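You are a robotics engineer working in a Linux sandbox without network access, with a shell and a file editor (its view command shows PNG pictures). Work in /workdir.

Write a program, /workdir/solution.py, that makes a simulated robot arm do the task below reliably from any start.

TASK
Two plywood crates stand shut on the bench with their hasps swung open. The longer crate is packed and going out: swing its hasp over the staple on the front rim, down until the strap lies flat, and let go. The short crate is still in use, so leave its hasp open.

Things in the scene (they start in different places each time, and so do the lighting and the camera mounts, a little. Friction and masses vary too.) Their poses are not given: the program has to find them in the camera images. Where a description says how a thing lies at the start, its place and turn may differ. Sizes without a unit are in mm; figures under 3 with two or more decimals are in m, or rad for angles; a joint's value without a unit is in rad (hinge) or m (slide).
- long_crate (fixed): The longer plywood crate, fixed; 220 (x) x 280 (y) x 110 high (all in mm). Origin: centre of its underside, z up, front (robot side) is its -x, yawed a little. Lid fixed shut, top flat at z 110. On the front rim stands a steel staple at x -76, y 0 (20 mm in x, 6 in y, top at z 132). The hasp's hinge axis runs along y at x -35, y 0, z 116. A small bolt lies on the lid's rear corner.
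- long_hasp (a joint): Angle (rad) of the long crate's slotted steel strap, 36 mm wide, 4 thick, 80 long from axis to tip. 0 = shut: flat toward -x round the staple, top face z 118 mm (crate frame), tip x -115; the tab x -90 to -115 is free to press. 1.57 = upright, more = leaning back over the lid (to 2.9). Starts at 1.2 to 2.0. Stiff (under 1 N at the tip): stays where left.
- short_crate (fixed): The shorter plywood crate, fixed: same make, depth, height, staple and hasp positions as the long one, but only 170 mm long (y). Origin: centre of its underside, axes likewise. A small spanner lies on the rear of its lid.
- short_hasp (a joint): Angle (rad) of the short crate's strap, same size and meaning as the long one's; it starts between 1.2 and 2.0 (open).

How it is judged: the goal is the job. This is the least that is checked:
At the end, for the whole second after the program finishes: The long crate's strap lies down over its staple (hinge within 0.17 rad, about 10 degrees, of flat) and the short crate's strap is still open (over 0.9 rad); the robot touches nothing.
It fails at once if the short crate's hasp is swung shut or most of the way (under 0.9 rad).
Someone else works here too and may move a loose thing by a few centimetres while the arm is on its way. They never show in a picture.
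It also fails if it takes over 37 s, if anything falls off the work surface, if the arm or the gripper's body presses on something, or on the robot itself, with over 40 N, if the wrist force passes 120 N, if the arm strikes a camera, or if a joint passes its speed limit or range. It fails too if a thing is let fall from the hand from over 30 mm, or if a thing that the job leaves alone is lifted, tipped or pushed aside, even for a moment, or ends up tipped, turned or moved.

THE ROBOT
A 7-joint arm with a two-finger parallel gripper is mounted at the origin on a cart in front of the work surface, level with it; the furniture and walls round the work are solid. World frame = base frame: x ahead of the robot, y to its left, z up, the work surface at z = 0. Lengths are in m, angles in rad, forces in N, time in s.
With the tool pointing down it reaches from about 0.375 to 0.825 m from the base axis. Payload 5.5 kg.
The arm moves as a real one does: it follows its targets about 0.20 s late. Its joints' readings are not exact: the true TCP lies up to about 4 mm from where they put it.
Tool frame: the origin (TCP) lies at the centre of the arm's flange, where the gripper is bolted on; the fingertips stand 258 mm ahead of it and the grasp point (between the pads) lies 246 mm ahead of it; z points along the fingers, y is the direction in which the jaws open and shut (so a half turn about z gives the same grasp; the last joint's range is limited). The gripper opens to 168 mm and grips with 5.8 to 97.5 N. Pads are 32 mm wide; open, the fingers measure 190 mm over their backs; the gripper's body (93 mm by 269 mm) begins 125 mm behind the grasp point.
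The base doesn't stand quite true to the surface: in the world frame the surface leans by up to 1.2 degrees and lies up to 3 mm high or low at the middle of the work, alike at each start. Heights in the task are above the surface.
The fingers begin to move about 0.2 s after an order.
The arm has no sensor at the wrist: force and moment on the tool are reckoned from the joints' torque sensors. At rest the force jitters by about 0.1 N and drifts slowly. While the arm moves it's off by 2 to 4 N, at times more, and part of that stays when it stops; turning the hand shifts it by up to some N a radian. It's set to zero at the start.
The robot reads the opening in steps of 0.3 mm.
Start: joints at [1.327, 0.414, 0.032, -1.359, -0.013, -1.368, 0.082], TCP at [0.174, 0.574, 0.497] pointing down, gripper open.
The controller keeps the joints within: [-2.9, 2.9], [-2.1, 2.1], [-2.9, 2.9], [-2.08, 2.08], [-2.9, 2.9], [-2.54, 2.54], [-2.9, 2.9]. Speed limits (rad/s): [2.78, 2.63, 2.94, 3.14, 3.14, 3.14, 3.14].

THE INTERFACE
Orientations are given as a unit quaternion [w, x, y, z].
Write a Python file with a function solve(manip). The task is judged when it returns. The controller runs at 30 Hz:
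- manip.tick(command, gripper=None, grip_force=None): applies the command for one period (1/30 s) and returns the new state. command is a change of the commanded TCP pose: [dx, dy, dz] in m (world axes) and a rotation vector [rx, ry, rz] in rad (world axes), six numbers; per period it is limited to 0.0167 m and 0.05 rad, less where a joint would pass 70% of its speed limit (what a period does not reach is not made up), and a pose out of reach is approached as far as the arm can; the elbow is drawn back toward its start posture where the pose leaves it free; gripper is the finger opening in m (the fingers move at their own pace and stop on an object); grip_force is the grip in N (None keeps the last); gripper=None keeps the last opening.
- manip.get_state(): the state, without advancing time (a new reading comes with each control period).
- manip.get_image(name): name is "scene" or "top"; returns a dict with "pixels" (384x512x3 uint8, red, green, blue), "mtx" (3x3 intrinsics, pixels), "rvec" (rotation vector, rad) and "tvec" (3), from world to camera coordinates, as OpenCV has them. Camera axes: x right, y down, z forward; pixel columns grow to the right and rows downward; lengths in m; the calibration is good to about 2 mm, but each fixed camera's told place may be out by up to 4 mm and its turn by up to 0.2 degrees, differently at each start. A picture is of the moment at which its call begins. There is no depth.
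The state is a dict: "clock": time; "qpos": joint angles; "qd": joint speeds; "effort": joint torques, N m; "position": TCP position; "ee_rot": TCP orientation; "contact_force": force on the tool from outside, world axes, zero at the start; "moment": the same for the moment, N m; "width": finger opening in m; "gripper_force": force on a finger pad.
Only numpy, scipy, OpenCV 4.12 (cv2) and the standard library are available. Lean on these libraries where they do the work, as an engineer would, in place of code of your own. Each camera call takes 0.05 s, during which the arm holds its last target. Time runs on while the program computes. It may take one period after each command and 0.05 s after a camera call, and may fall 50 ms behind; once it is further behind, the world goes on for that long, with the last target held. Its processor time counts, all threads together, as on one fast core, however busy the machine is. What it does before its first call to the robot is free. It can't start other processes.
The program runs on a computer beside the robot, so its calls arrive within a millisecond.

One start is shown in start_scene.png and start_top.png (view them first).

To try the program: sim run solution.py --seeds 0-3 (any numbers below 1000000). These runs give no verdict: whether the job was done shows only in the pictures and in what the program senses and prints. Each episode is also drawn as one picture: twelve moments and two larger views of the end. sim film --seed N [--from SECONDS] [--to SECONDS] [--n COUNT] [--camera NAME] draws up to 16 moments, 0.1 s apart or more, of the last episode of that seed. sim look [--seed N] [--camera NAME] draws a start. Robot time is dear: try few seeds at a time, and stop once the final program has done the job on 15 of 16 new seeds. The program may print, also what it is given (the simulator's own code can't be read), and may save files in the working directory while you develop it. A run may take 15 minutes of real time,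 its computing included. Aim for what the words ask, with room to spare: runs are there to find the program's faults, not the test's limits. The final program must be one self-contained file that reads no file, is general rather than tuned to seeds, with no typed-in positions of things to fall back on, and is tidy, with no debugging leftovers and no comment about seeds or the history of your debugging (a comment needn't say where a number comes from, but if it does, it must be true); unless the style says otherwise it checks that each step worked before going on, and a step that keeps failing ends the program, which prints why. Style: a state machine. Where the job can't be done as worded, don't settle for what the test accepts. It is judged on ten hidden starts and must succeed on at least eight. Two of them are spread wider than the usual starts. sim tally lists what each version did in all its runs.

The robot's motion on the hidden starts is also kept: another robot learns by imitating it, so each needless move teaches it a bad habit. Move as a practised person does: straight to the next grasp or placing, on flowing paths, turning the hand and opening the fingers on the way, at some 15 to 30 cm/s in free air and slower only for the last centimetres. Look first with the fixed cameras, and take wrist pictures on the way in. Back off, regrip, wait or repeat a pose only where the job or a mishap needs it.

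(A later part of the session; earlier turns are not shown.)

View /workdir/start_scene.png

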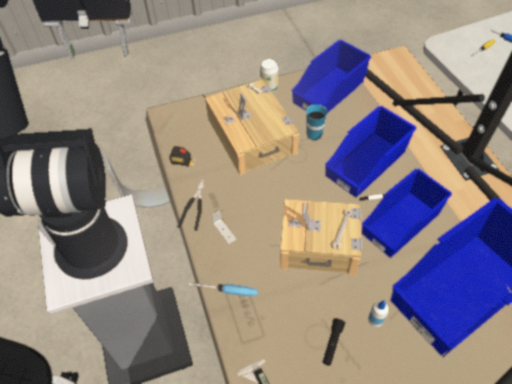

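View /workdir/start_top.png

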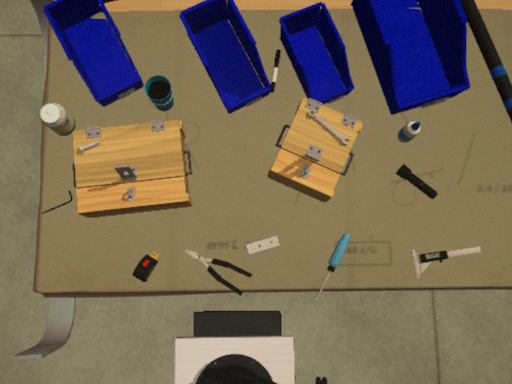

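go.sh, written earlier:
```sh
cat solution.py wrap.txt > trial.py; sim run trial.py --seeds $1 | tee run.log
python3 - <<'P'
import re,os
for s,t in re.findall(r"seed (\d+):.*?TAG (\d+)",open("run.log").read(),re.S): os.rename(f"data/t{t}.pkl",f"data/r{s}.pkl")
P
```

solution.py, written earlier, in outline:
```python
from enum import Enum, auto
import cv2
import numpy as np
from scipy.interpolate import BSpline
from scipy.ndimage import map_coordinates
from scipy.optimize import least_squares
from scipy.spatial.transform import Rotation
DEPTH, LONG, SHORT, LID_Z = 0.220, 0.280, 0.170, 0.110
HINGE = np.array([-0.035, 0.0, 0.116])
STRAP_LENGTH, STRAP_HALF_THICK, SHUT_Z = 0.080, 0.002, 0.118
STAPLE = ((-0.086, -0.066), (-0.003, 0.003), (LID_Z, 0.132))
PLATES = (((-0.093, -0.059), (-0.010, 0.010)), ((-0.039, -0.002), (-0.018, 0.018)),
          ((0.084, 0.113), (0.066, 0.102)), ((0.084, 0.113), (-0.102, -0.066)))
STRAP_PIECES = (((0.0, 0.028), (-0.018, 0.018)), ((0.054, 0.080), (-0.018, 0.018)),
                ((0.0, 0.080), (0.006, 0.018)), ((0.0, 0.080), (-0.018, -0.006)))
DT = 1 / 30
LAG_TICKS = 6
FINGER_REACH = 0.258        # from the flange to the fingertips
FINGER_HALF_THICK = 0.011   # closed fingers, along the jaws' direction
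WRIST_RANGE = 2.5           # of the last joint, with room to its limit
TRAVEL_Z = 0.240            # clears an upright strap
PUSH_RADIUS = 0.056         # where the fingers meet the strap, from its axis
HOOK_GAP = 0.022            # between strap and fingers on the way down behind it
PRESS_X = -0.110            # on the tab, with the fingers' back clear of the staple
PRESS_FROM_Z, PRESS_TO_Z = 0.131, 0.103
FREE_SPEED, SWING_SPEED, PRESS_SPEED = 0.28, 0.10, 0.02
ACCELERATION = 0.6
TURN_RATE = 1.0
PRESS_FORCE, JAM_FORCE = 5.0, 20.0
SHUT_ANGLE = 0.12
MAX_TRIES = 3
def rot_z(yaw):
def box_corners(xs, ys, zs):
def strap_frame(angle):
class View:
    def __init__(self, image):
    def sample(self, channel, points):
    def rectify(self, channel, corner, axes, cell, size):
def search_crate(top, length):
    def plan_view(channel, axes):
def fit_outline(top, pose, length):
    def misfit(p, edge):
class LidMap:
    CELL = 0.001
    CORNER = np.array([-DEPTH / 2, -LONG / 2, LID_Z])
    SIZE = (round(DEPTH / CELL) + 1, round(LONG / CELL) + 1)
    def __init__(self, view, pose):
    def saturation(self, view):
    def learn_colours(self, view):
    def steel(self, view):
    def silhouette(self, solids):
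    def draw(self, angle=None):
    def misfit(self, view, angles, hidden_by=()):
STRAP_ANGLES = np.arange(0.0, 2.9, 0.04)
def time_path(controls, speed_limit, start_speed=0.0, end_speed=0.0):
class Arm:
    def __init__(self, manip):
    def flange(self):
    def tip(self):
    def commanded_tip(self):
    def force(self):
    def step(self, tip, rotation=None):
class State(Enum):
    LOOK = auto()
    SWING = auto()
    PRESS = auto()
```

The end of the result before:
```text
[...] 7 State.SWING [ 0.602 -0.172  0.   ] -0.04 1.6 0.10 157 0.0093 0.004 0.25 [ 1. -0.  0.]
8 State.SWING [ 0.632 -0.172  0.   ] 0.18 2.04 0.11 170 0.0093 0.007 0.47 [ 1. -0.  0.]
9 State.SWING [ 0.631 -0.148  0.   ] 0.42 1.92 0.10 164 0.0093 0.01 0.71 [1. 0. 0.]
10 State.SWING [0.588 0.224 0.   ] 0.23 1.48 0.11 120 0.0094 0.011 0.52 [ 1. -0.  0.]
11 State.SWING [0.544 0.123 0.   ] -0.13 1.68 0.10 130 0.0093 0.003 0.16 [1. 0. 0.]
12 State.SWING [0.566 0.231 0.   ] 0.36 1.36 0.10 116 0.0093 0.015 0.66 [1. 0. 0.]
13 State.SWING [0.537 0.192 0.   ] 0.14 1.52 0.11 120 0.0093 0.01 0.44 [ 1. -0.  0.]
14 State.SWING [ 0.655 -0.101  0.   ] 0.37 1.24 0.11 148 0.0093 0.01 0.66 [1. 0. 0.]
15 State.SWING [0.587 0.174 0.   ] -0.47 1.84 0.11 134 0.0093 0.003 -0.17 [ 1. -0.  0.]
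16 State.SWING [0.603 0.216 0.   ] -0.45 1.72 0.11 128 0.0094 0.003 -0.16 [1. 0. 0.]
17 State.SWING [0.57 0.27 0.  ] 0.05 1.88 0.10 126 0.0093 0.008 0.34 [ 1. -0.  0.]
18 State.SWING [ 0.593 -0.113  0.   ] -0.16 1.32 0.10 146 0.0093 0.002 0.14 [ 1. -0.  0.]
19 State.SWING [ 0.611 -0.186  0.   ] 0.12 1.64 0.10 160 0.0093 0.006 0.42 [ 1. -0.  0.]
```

```bash
cd /workdir; bash go.sh 1; cat > ana.py <<'E'
import pickle,sys,numpy as np
from scipy.spatial.transform import Rotation as R
d=pickle.load(open(f"data/r{sys.argv[1]}.pkl","rb"));p=d["p0"].copy()
for i,(c,s) in enumerate(d["log"]):
    p+=c[:3]; tip=s["position"]+R.from_quat(s["ee_rot"],scalar_first=True).apply([0,0,.258])
    t=(tip-d["origin"])@d["axes"]*1000; cm=(p-[0,0,.258]-d["origin"])@d["axes"]*1000
    if i%6==0 or t[2]<128: print("%.2f"%s["clock"],cm.round(1),t.round(1),(s["contact_force"]@d["axes"]).round(1),"w%.3f"%s["width"],s["qpos"][[0,3,6]].round(2))
E
python3 ana.py 1; ls pics
```

```text
seed 1: stopped at 5.61 s: the force at the wrist passed 120 N (5.61 s, 0.06 s of it while the program computed)
  peaks (forces smoothed over 0.04 s; joint_speed as a share of its limit): {'wrist_N': 120.85, 'joint_speed': 0.29}
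  printed:
    TAG 51879271
seed 1 drawn, picture: /workdir/pics/film_23_1.png
1 run
0.19 [-166.5  876.7  238. ] [-167.2  879.4  238. ] [ 0.  -0.  -0.1] w0.168 [ 1.33 -1.36  0.08]
0.39 [-162.9  859.5  238. ] [-167.8  875.7  237.2] [ 0.4  2.3 -1.1] w0.165 [ 1.32 -1.37  0.07]
0.59 [-155.6  824.2  238.1] [-163.1  857.3  238. ] [-0.1  1.6 -0.5] w0.126 [ 1.31 -1.4   0.04]
0.79 [-144.5  770.6  238.2] [-154.8  819.5  238.4] [0.4 2.7 0.2] w0.082 [ 1.28 -1.46 -0.04]
0.99 [-133.1  715.8  238.4] [-143.5  766.8  239.3] [ 2.2  2.5 -0.2] w0.038 [ 1.23 -1.54 -0.15]
1.19 [-121.8  661.   238.5] [-132.1  712.2  239.7] [0.7 2.  0.8] w0.002 [ 1.17 -1.6  -0.28]
1.39 [-110.4  606.1  238.6] [-120.8  657.4  239.8] [1.  0.9 1.5] w0.001 [ 1.1  -1.65 -0.43]
1.59 [-99.1 551.3 238.7] [-109.5  602.8  240. ] [ 2.3  1.8 -1.7] w0.001 [ 1.03 -1.68 -0.59]
1.79 [-87.8 496.5 238.9] [-98.3 548.2 240.1] [ 0.3  3.7 -0.6] w0.001 [ 0.95 -1.7  -0.76]
1.99 [-76.4 441.7 239. ] [-87.5 493.4 240.5] [1.7 2.  1.6] w0.001 [ 0.85 -1.7  -0.94]
2.19 [-65.1 386.8 239.1] [-77.6 438.6 240.6] [ 2.7  1.5 -1.1] w0.001 [ 0.75 -1.69 -1.12]
2.39 [-53.7 332.  239.2] [-64.1 384.2 240.8] [3.5 2.1 0.1] w0.001 [ 0.64 -1.66 -1.31]
2.59 [-42.4 277.2 239.4] [-52.7 329.3 241. ] [ 2.2  3.5 -1.4] w0.001 [ 0.52 -1.62 -1.48]
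2.79 [-31.  222.4 239.5] [-42.5 271.8 241.7] [ 2.4  3.7 -1.4] w0.001 [ 0.39 -1.56 -1.65]
2.99 [-19.7 167.6 239.6] [-31.6 216.8 242.2] [ 2.4  1.5 -0.6] w0.001 [ 0.27 -1.49 -1.79]
3.19 [ -8.3 112.7 239.7] [-20.6 161.9 242.6] [ 1.3  1.6 -0.5] w0.001 [ 0.15 -1.41 -1.92]
3.39 [  3.   58.  239.9] [ -8.8 108.4 242.9] [1.9 1.5 0.3] w0.001 [ 0.04 -1.31 -2.03]
3.59 [ 11.7  16.  232.1] [  2.6  54.4 242.6] [ 3.6  1.6 -0.7] w0.001 [-0.07 -1.2  -2.11]
3.79 [ 14.9   0.5 211.8] [  9.9  14.3 232.5] [2.4 1.3 0.7] w0.001 [-0.14 -1.13 -2.16]
3.99 [ 11.   -0.  186.6] [ 14.4   1.6 211.6] [1.7 0.9 0.7] w0.001 [-0.17 -1.12 -2.17]
4.19 [ -3.8   0.  173.9] [  9.4   2.1 186.3] [ 3.   0.4 -0.4] w0.001 [-0.18 -1.18 -2.18]
4.39 [-23.5   0.  171. ] [ -5.8   2.5 171.6] [ 2.   1.8 -1.9] w0.001 [-0.19 -1.24 -2.19]
4.59 [-43.4   0.  170. ] [-23.    2.7 170.6] [ 3.   3.  -0.5] w0.001 [-0.2  -1.29 -2.21]
4.79 [-63.2  -0.  166.8] [-44.    0.6 170.6] [ 5.8  2.2 -0.1] w0.001 [-0.21 -1.35 -2.23]
4.99 [-82.2   0.  160.7] [-6.43e+01 -1.00e-01  1.67e+02] [3.7 0.8 0.3] w0.001 [-0.23 -1.4  -2.25]
5.19 [-99.4   0.  150.8] [-83.6  -0.5 160.6] [3.3 1.8 1. ] w0.001 [-0.24 -1.45 -2.27]
5.39 [-101.9    0.   163.2] [-89.2  -0.6 152.8] [ 54.7   0.2 -27.2] w0.001 [-0.25 -1.49 -2.29]
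5.59 [-101.9   -0.   201.1] [-83.   -0.5 164.2] [100.1  -1.6 -81.4] w0.001 [-0.26 -1.48 -2.29]
film_23_1.png
look_1.png
look_10.png
look_11.png
look_12.png
look_13.png
look_14.png
look_2.png
look_3.png
look_4.png
look_5.png
look_6.png
look_7.png
look_8.png
look_9.png
```

```bash
cd /workdir; sim film --seed 1 --from 4.1 --to 5.6 --n 16; sim film --seed 1 --camera xx; ls -t pics | head -3
```

View /workdir/pics/film_23_1.png

```text
picture: /workdir/pics/part_0_1.png
part_0_1.png
film_23_1.png
look_14.png
refused: cameras: scene, top
```

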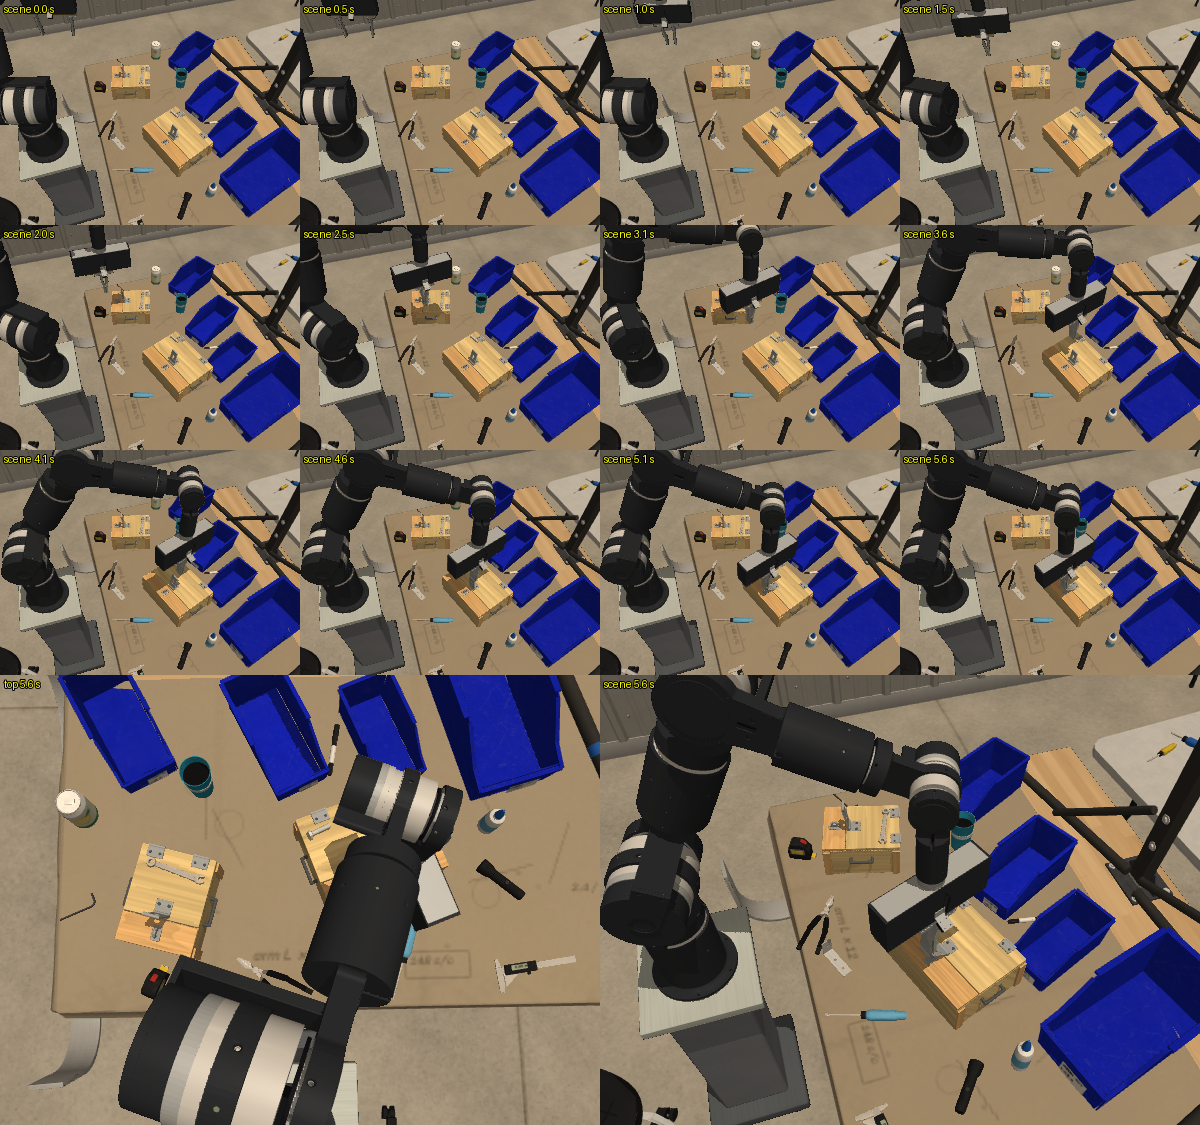

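View /workdir/pics/part_0_1.png

```bash
cd /workdir; sim film --seed 1 --from 5.2 --to 5.3 --n 1;sim film --seed 1 --from 1.3 --to 1.9 --n 4; python3 -c "
import cv2,glob
for f in sorted(glob.glob('pics/part*')): print(f,cv2.imread(f).shape)"; python3 - <<'E'
import pickle,sys,numpy as np
from scipy.spatial.transform import Rotation as R
np.set_printoptions(suppress=True)
d=pickle.load(open("/workdir/data/r1.pkl","rb"))
for c,s in d["log"][-26:]:
    tip=s["position"]+R.from_quat(s["ee_rot"],scalar_first=True).apply([0,0,.258])
    print("%.2f"%s["clock"],((tip-d["origin"])@d["axes"]*1000).round(1),(s["contact_force"]@d["axes"]).round(1),(s["moment"]@d["axes"]).round(2),s["width"],round(s["gripper_force"],1))
E
```

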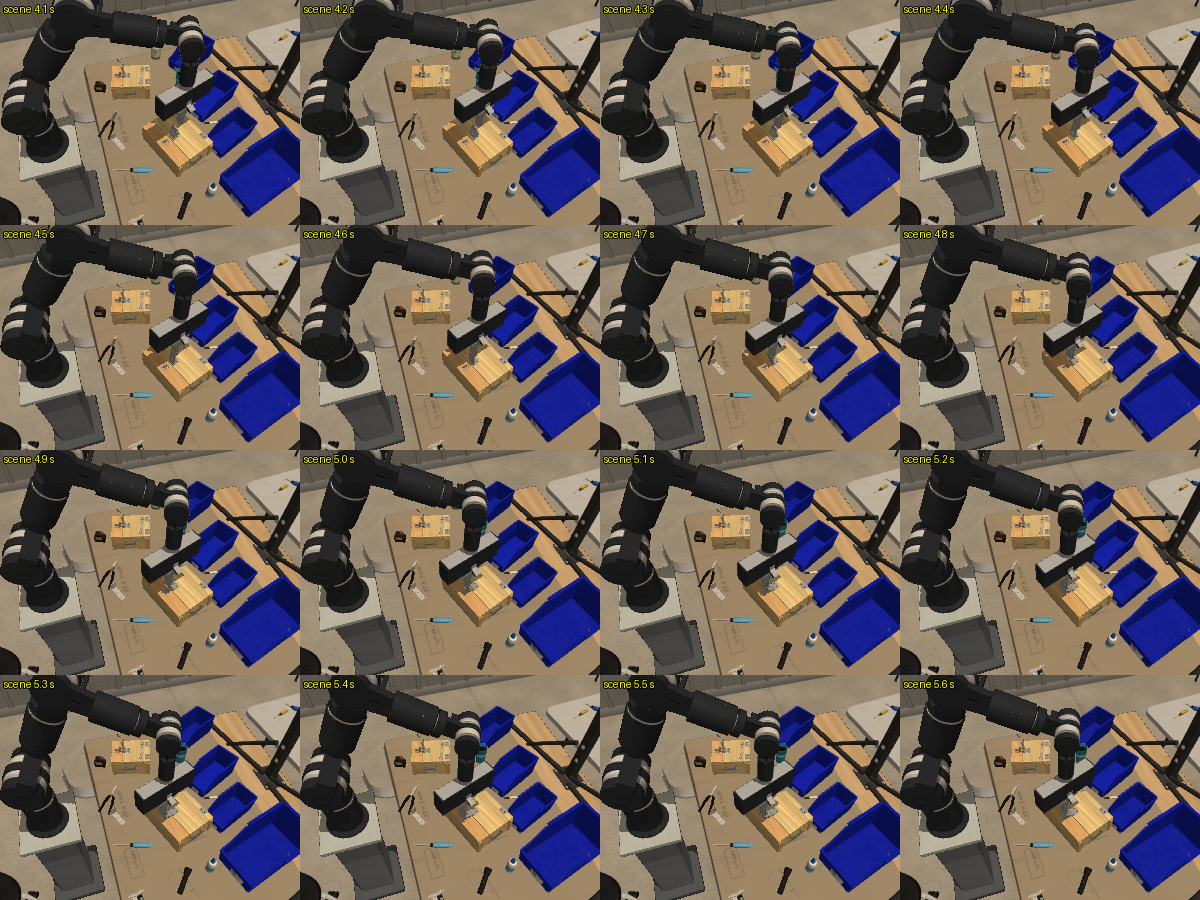

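```text
picture: /workdir/pics/part_1_1.png
picture: /workdir/pics/part_2_1.png
pics/part_0_1.png (900, 1200, 3)
pics/part_1_1.png (450, 1200, 3)
pics/part_2_1.png (900, 1200, 3)
4.76 [-40.4   0.9 170.8] [4.1 2.5 1.3] [ 0.27 -0.44 -0.18] 0.000512 0.5
4.79 [-44.    0.6 170.6] [ 5.8  2.2 -0.1] [ 0.12 -0.47 -0.33] 0.000512 0.4
4.83 [-47.5   0.4 170.2] [4.7 2.4 1.2] [ 0.2  -0.44 -0.24] 0.000512 0.4
4.86 [-50.9   0.3 169.7] [4.6 0.2 0.4] [ 0.04 -0.41 -0.29] 0.000512 0.4
4.89 [-54.3   0.2 169.1] [3.4 1.3 1.2] [ 0.14 -0.38 -0.16] 0.000512 0.4
4.92 [-57.6   0.1 168.5] [ 2.9  1.3 -1. ] [-0.05 -0.29 -0.12] 0.000512 0.3
4.96 [-61.    0.  167.8] [ 3.9  0.5 -1.1] [-0.08 -0.3  -0.24] 0.000512 0.3
4.99 [-64.3  -0.1 167. ] [3.7 0.8 0.3] [ 0.04 -0.32 -0.22] 0.000512 0.3
5.03 [-67.6  -0.1 166.1] [5.1 2.2 0.2] [ 0.04 -0.34 -0.29] 0.000512 0.3
5.06 [-70.9  -0.1 165.2] [ 3.2  2.6 -0.2] [ 0.01 -0.27 -0.13] 0.000512 0.3
5.09 [-74.1  -0.2 164.2] [3.9 2.3 1.4] [ 0.13 -0.31 -0.2 ] 0.000512 0.3
5.12 [-77.3  -0.3 163.1] [5.2 2.5 2.1] [ 0.2  -0.35 -0.31] 0.000512 0.3
5.16 [-80.5  -0.4 161.9] [3.5 2.9 2.3] [ 0.23 -0.31 -0.17] 0.000512 0.2
5.19 [-83.6  -0.5 160.6] [3.3 1.8 1. ] [ 0.12 -0.38 -0.2 ] 0.000512 0.7
5.22 [-85.   -0.6 159.1] [ 21.4   6.1 -11. ] [ 0.86 -5.02 -0.31] 0.000512 8.4
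5.26 [-86.1  -0.5 157.5] [ 25.9   2.9 -13.3] [-0.04 -6.49 -0.21] 0.000512 10.9
5.29 [-87.1  -0.5 155.9] [ 31.    1.6 -15.9] [ 0.06 -8.22 -0.17] 0.000512 13.8
5.33 [-88.1  -0.6 154.3] [ 39.2   1.7 -19.2] [ -0.26 -10.41  -0.17] 0.000512 17.6
5.36 [-88.9  -0.6 153.2] [ 46.5  -0.7 -23.7] [ -0.46 -12.65  -0.13] 0.000512 21.5
5.39 [-89.2  -0.6 152.8] [ 54.7   0.2 -27.2] [ -0.19 -14.9   -0.14] 0.000512 25.4
5.42 [-89.2  -0.6 153.1] [ 62.3   1.1 -33.6] [  0.19 -17.19  -0.05] 0.000512 29.5
5.46 [-88.7  -0.8 154.3] [ 68.2   2.5 -36.8] [  0.61 -18.86  -0.01] 0.000512 32.5
5.49 [-88.   -0.8 155.6] [ 69.9   5.  -42.2] [  1.07 -19.23  -0.  ] 0.000512 33.5
5.53 [-87.   -0.7 157.6] [ 79.9   3.4 -51.2] [  0.56 -21.91  -0.04] 0.000512 38.2
5.56 [-85.3  -0.6 160.4] [ 89.   -0.2 -63.2] [ -0.35 -24.6    0.03] 0.000512 43.1
5.59 [-83.   -0.5 164.2] [100.1  -1.6 -81.4] [ -1.07 -28.14   0.2 ] 0.000512 49.3
```

```bash
cd /workdir; python3 -c "
import cv2,numpy as np
a=cv2.imread('pics/part_1_1.png');b=cv2.imread('pics/part_2_1.png')
A=cv2.resize(a[200:330,270:410],None,fx=6,fy=6,interpolation=cv2.INTER_CUBIC)
B=cv2.resize(b[450:580,60:200],None,fx=6,fy=6,interpolation=cv2.INTER_CUBIC)
C=cv2.resize(b[470:600,690:830],None,fx=6,fy=6,interpolation=cv2.INTER_CUBIC)
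s=cv2.imread('start_scene.png');D=cv2.resize(s[0:130,10:150],None,fx=6,fy=6,interpolation=cv2.INTER_CUBIC)
cv2.imwrite('/tmp/z.png',np.vstack([np.hstack([A,B]),np.hstack([C,D])]))"
```

View /tmp/z.png

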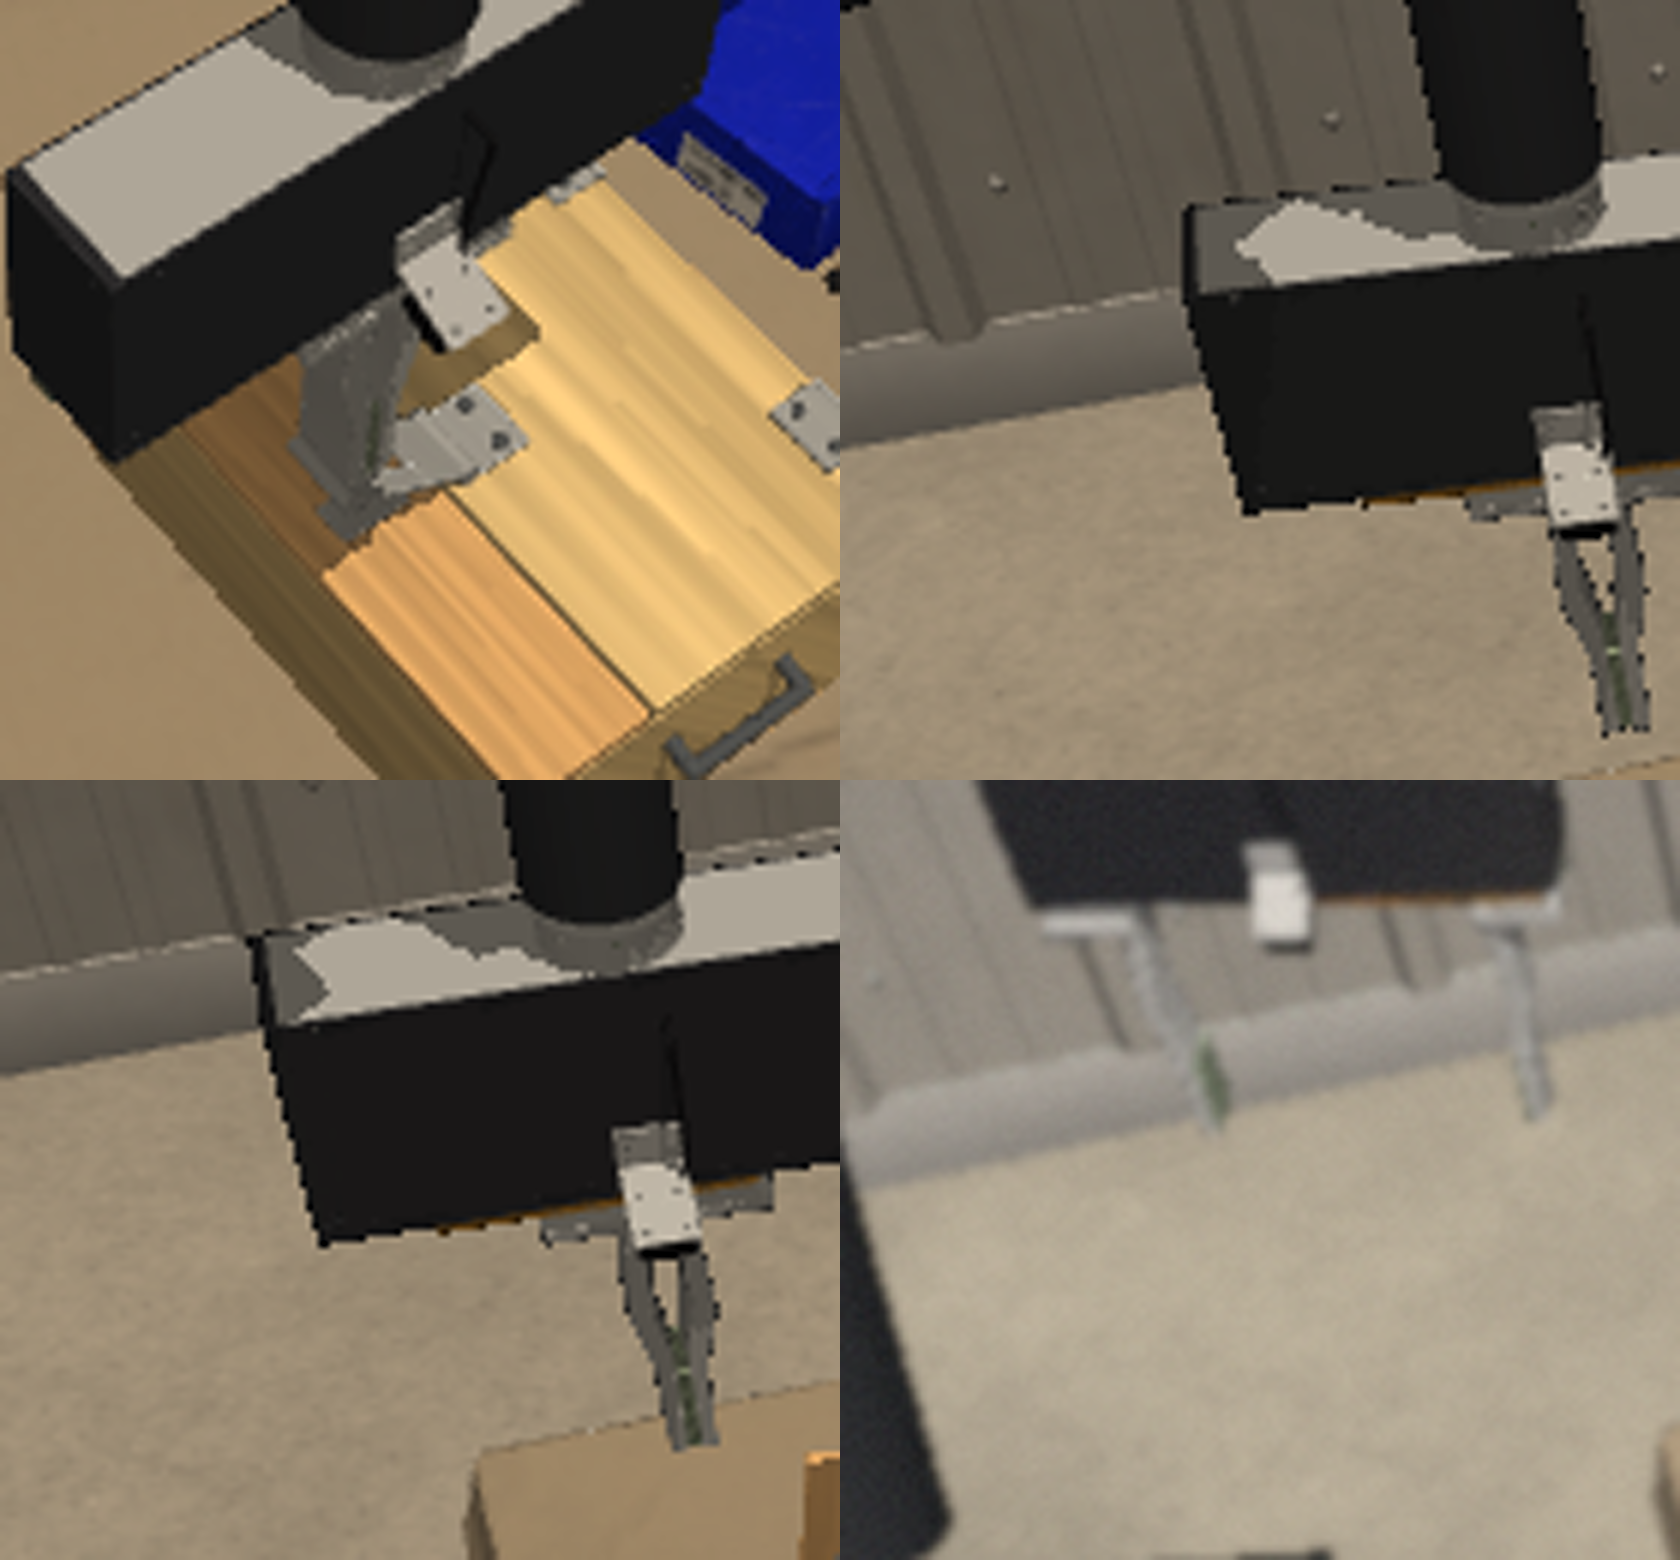

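```bash
cd /workdir; cat > ov.py <<'E'
from solution import *
import pickle
d=pickle.load(open("data/r1.pkl","rb"));v=View(d["imgs"][1][1])
a=cv2.imread('pics/part_1_1.png')[:, :600]
k=12;x0,y0=305,245
A=cv2.resize(a[y0:y0+60,x0:x0+70],None,fx=k,fy=k,interpolation=cv2.INTER_CUBIC);A=np.clip(A*1.5,0,255).astype(np.uint8);B=A.copy()
def px(p):
    h=(d["origin"]+p@d["axes"].T)@v.projection[:,:3].T+v.projection[:,3];uv=h[:,:2]/h[:,2:]
    return (((uv+.5)*600/512-[x0,y0])*k).astype(np.int32)
def quad(c,col): cv2.polylines(B,[px(c[[0,1,3,2]])],True,col,1)
for xs,ys in PLATES[:2]: quad(box_corners(xs,ys,[.112]),(0,255,0))
quad(HINGE+box_corners((0,.08),(-.018,.018),[.002])@strap_frame(.6),(255,0,0))
quad(HINGE+box_corners((0.028,.054),(-.006,.006),[.002])@strap_frame(.6),(255,0,0))
quad(box_corners((-.095,-.073),(-.016,.016),[.160]),(0,0,255))
cv2.imwrite("/tmp/z.png",np.hstack([A,B]))
E
python3 ov.py
cat solution.py > probe.py; cat >> probe.py <<'E'
def solve(manip):
    import pickle
    arm=Arm(manip);out=[]
    def go(tip,rot,n):
        t0,r0=arm.commanded_tip(),arm.rotation;rv=(rot*r0.inv()).as_rotvec()
        for i in range(1,n+1):
            s=i/n;s=s*s*(3-2*s);arm.step(t0+(np.array(tip)-t0)*s,Rotation.from_rotvec(rv*s)*r0)
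    def snap():
        for i in range(12): arm.step(arm.commanded_tip())
        out.append((manip.get_image("scene"),arm.state))
    down=lambda h:Rotation.from_euler("xz",[np.pi,h])
    go([.58,0.05,.45],down(.6),75)
    tilt=Rotation.from_euler("x",-.9)
    go([.40,-.47,.66],tilt*down(0),90);snap()
    go([.40,-.47,.66],tilt*down(-np.pi/2),55);snap()
    pickle.dump(out,open("data/probe.pkl","wb"))
E
sim run probe.py --seeds 1; python3 - <<'E'
from solution import *
import pickle
o=[]
for im,s in pickle.load(open("data/probe.pkl","rb")):
    v=View(im);R=Rotation.from_quat(s["ee_rot"],scalar_first=True).as_matrix();print(s["position"],R.round(2),s["width"])
    lat=R[:,0] if not o else R[:,1]
    ax=np.c_[lat,R[:,2]];c=s["position"]+R[:,2]*.13-lat*.06
    I=v.rectify(im["pixels"][...,::-1].copy(),c,ax,.0002,(600,850))
    for z in range(140,300,10): cv2.line(I,(0,(z-130)*5),(20,(z-130)*5),(0,0,255));cv2.putText(I,str(z),(22,(z-130)*5+4),0,.4,(0,0,255))
    for x in range(-50,51,10): cv2.line(I,(300+x*5,830),(300+x*5,850),(0,0,255))
    cv2.circle(I,(300,640),2,(0,0,255))
    o.append(I)
cv2.imwrite("/tmp/z2.png",np.hstack(o))
E
```

View /tmp/z.png

View /tmp/z2.png

```text
seed 1: ran (9.53 s)
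  peaks (forces smoothed over 0.04 s; joint_speed as a share of its limit): {'wrist_N': 1.7, 'joint_speed': 0.4}
seed 1 drawn, picture: /workdir/pics/film_24_1.png
1 run
[ 0.39955146 -0.26821833  0.82110177] [[ 1.   -0.    0.  ]
 [-0.   -0.62 -0.78]
 [ 0.    0.78 -0.62]] 0.000512
[ 0.40017676 -0.26771977  0.8211309 ] [[ 0.   -1.    0.  ]
 [-0.62 -0.   -0.78]
 [ 0.78 -0.   -0.62]] 0.000512
```

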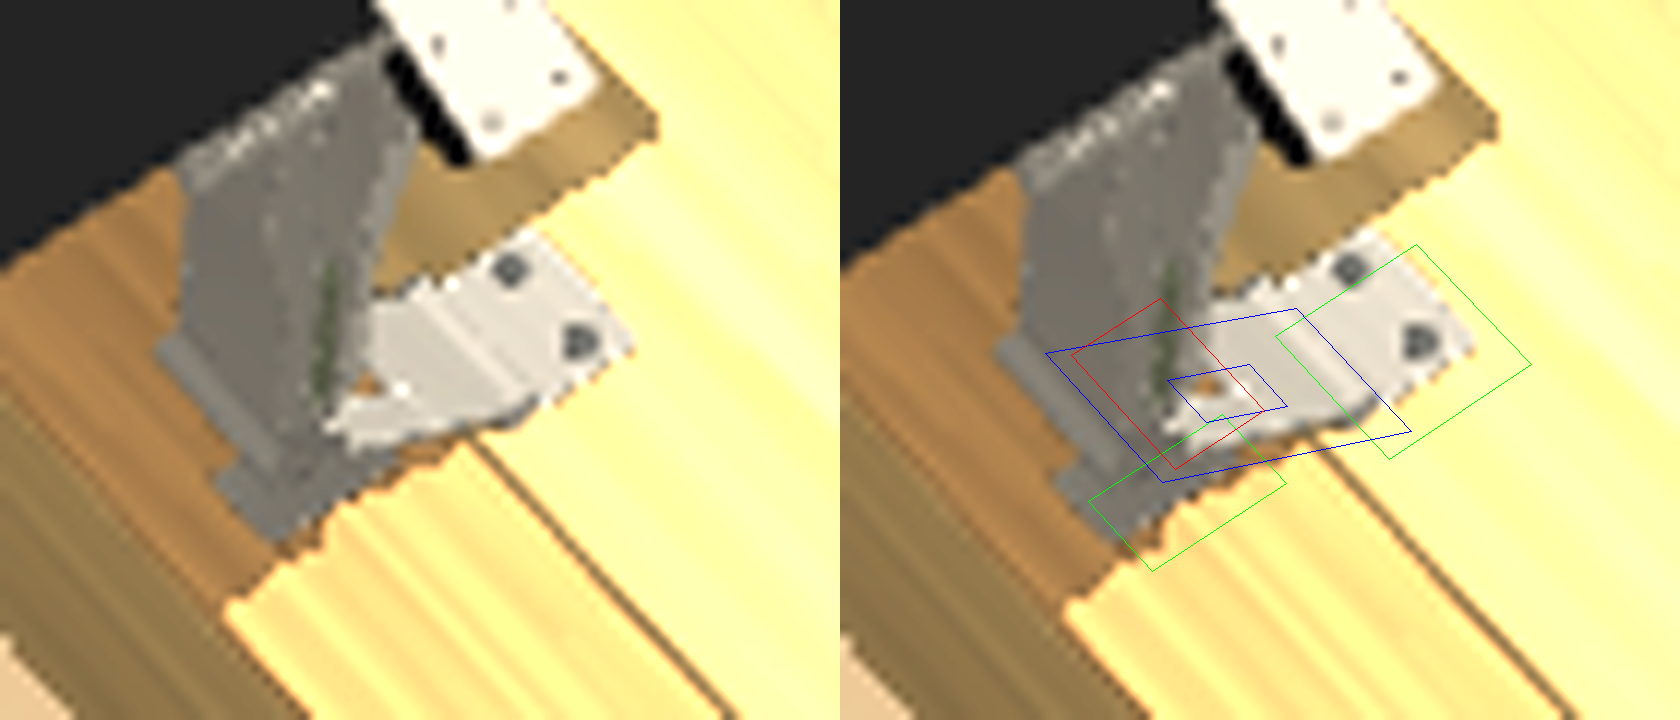

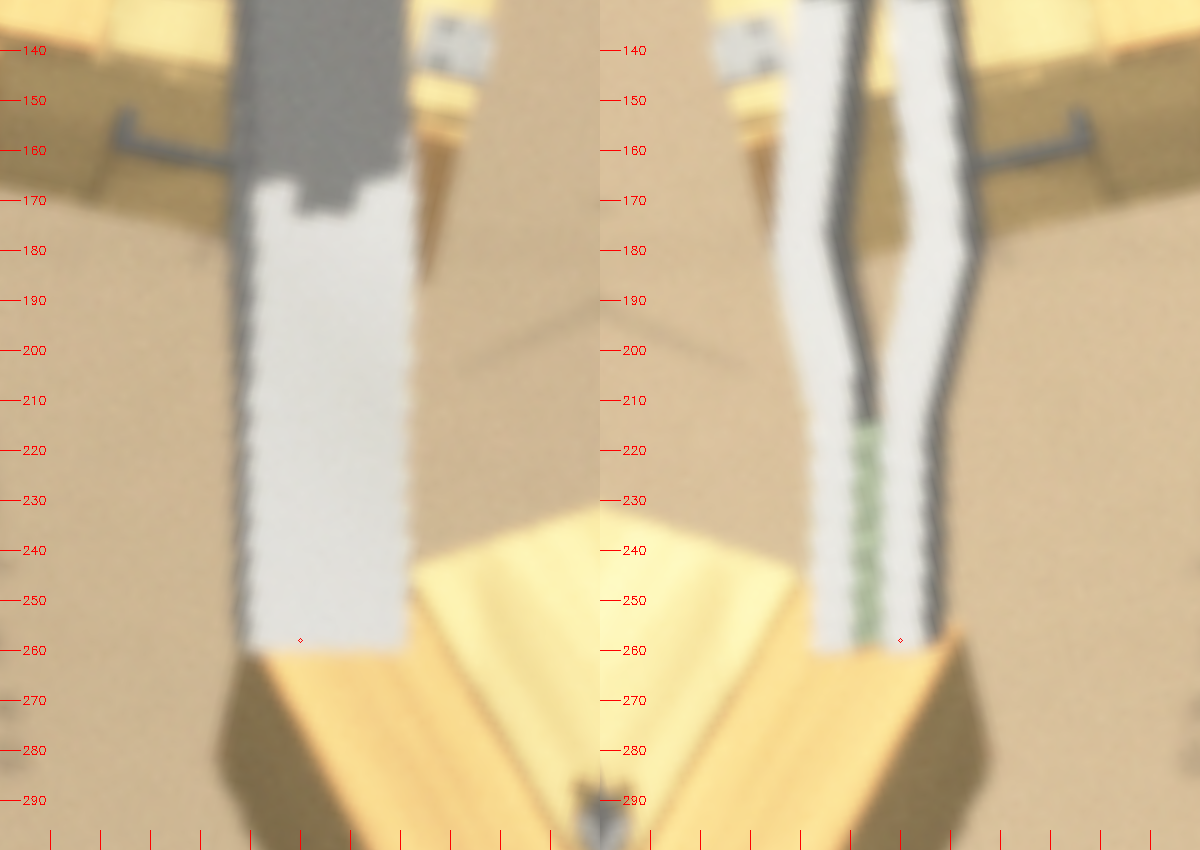

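```bash
cd /workdir; rm pics/part*; for s in 0 15 18 9 8 2; do sim film --seed $s --from 0 --to 0.1 --n 1; done; sim film --seed 9 --from 0 --to 0.1 --n 1 --camera top;  sim film --seed 8 --from 0 --to 0.1 --n 1 --camera top; python3 - <<'E'
from solution import *
import pickle,glob,re
o=[]
for k,f in enumerate(sorted(glob.glob("pics/part*"),key=lambda f:int(f.split("_")[1]))):
    s=int(f[:-4].split("_")[-1]);d=pickle.load(open(f"data/s{s}.pkl","rb"));top=View(d["top"])
    p=fit_outline(top,search_crate(top,LONG)[1],LONG)[0];n="scene" if k<6 else "top";v=View(d[n])
    h=v.projection@np.r_[np.r_[p[:2],0]+rot_z(p[2])@[-.035,0,.15],1];uv=(h[:2]/h[2]-d[n]["mtx"][:2,2])*600/512+[300,225]
    x,y=uv.astype(int);a=cv2.imread(f)
    o.append(cv2.resize(a[y-25:y+25,x-20:x+20],None,fx=10,fy=10,interpolation=cv2.INTER_CUBIC))
cv2.imwrite("/tmp/z.png",np.vstack([np.hstack(o[:4]),np.hstack(o[4:])]))
E
```

View /tmp/z.png

```text
picture: /workdir/pics/part_0_0.png
picture: /workdir/pics/part_1_15.png
picture: /workdir/pics/part_2_18.png
picture: /workdir/pics/part_3_9.png
picture: /workdir/pics/part_4_8.png
picture: /workdir/pics/part_5_2.png
picture: /workdir/pics/part_6_9.png
picture: /workdir/pics/part_7_8.png
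```

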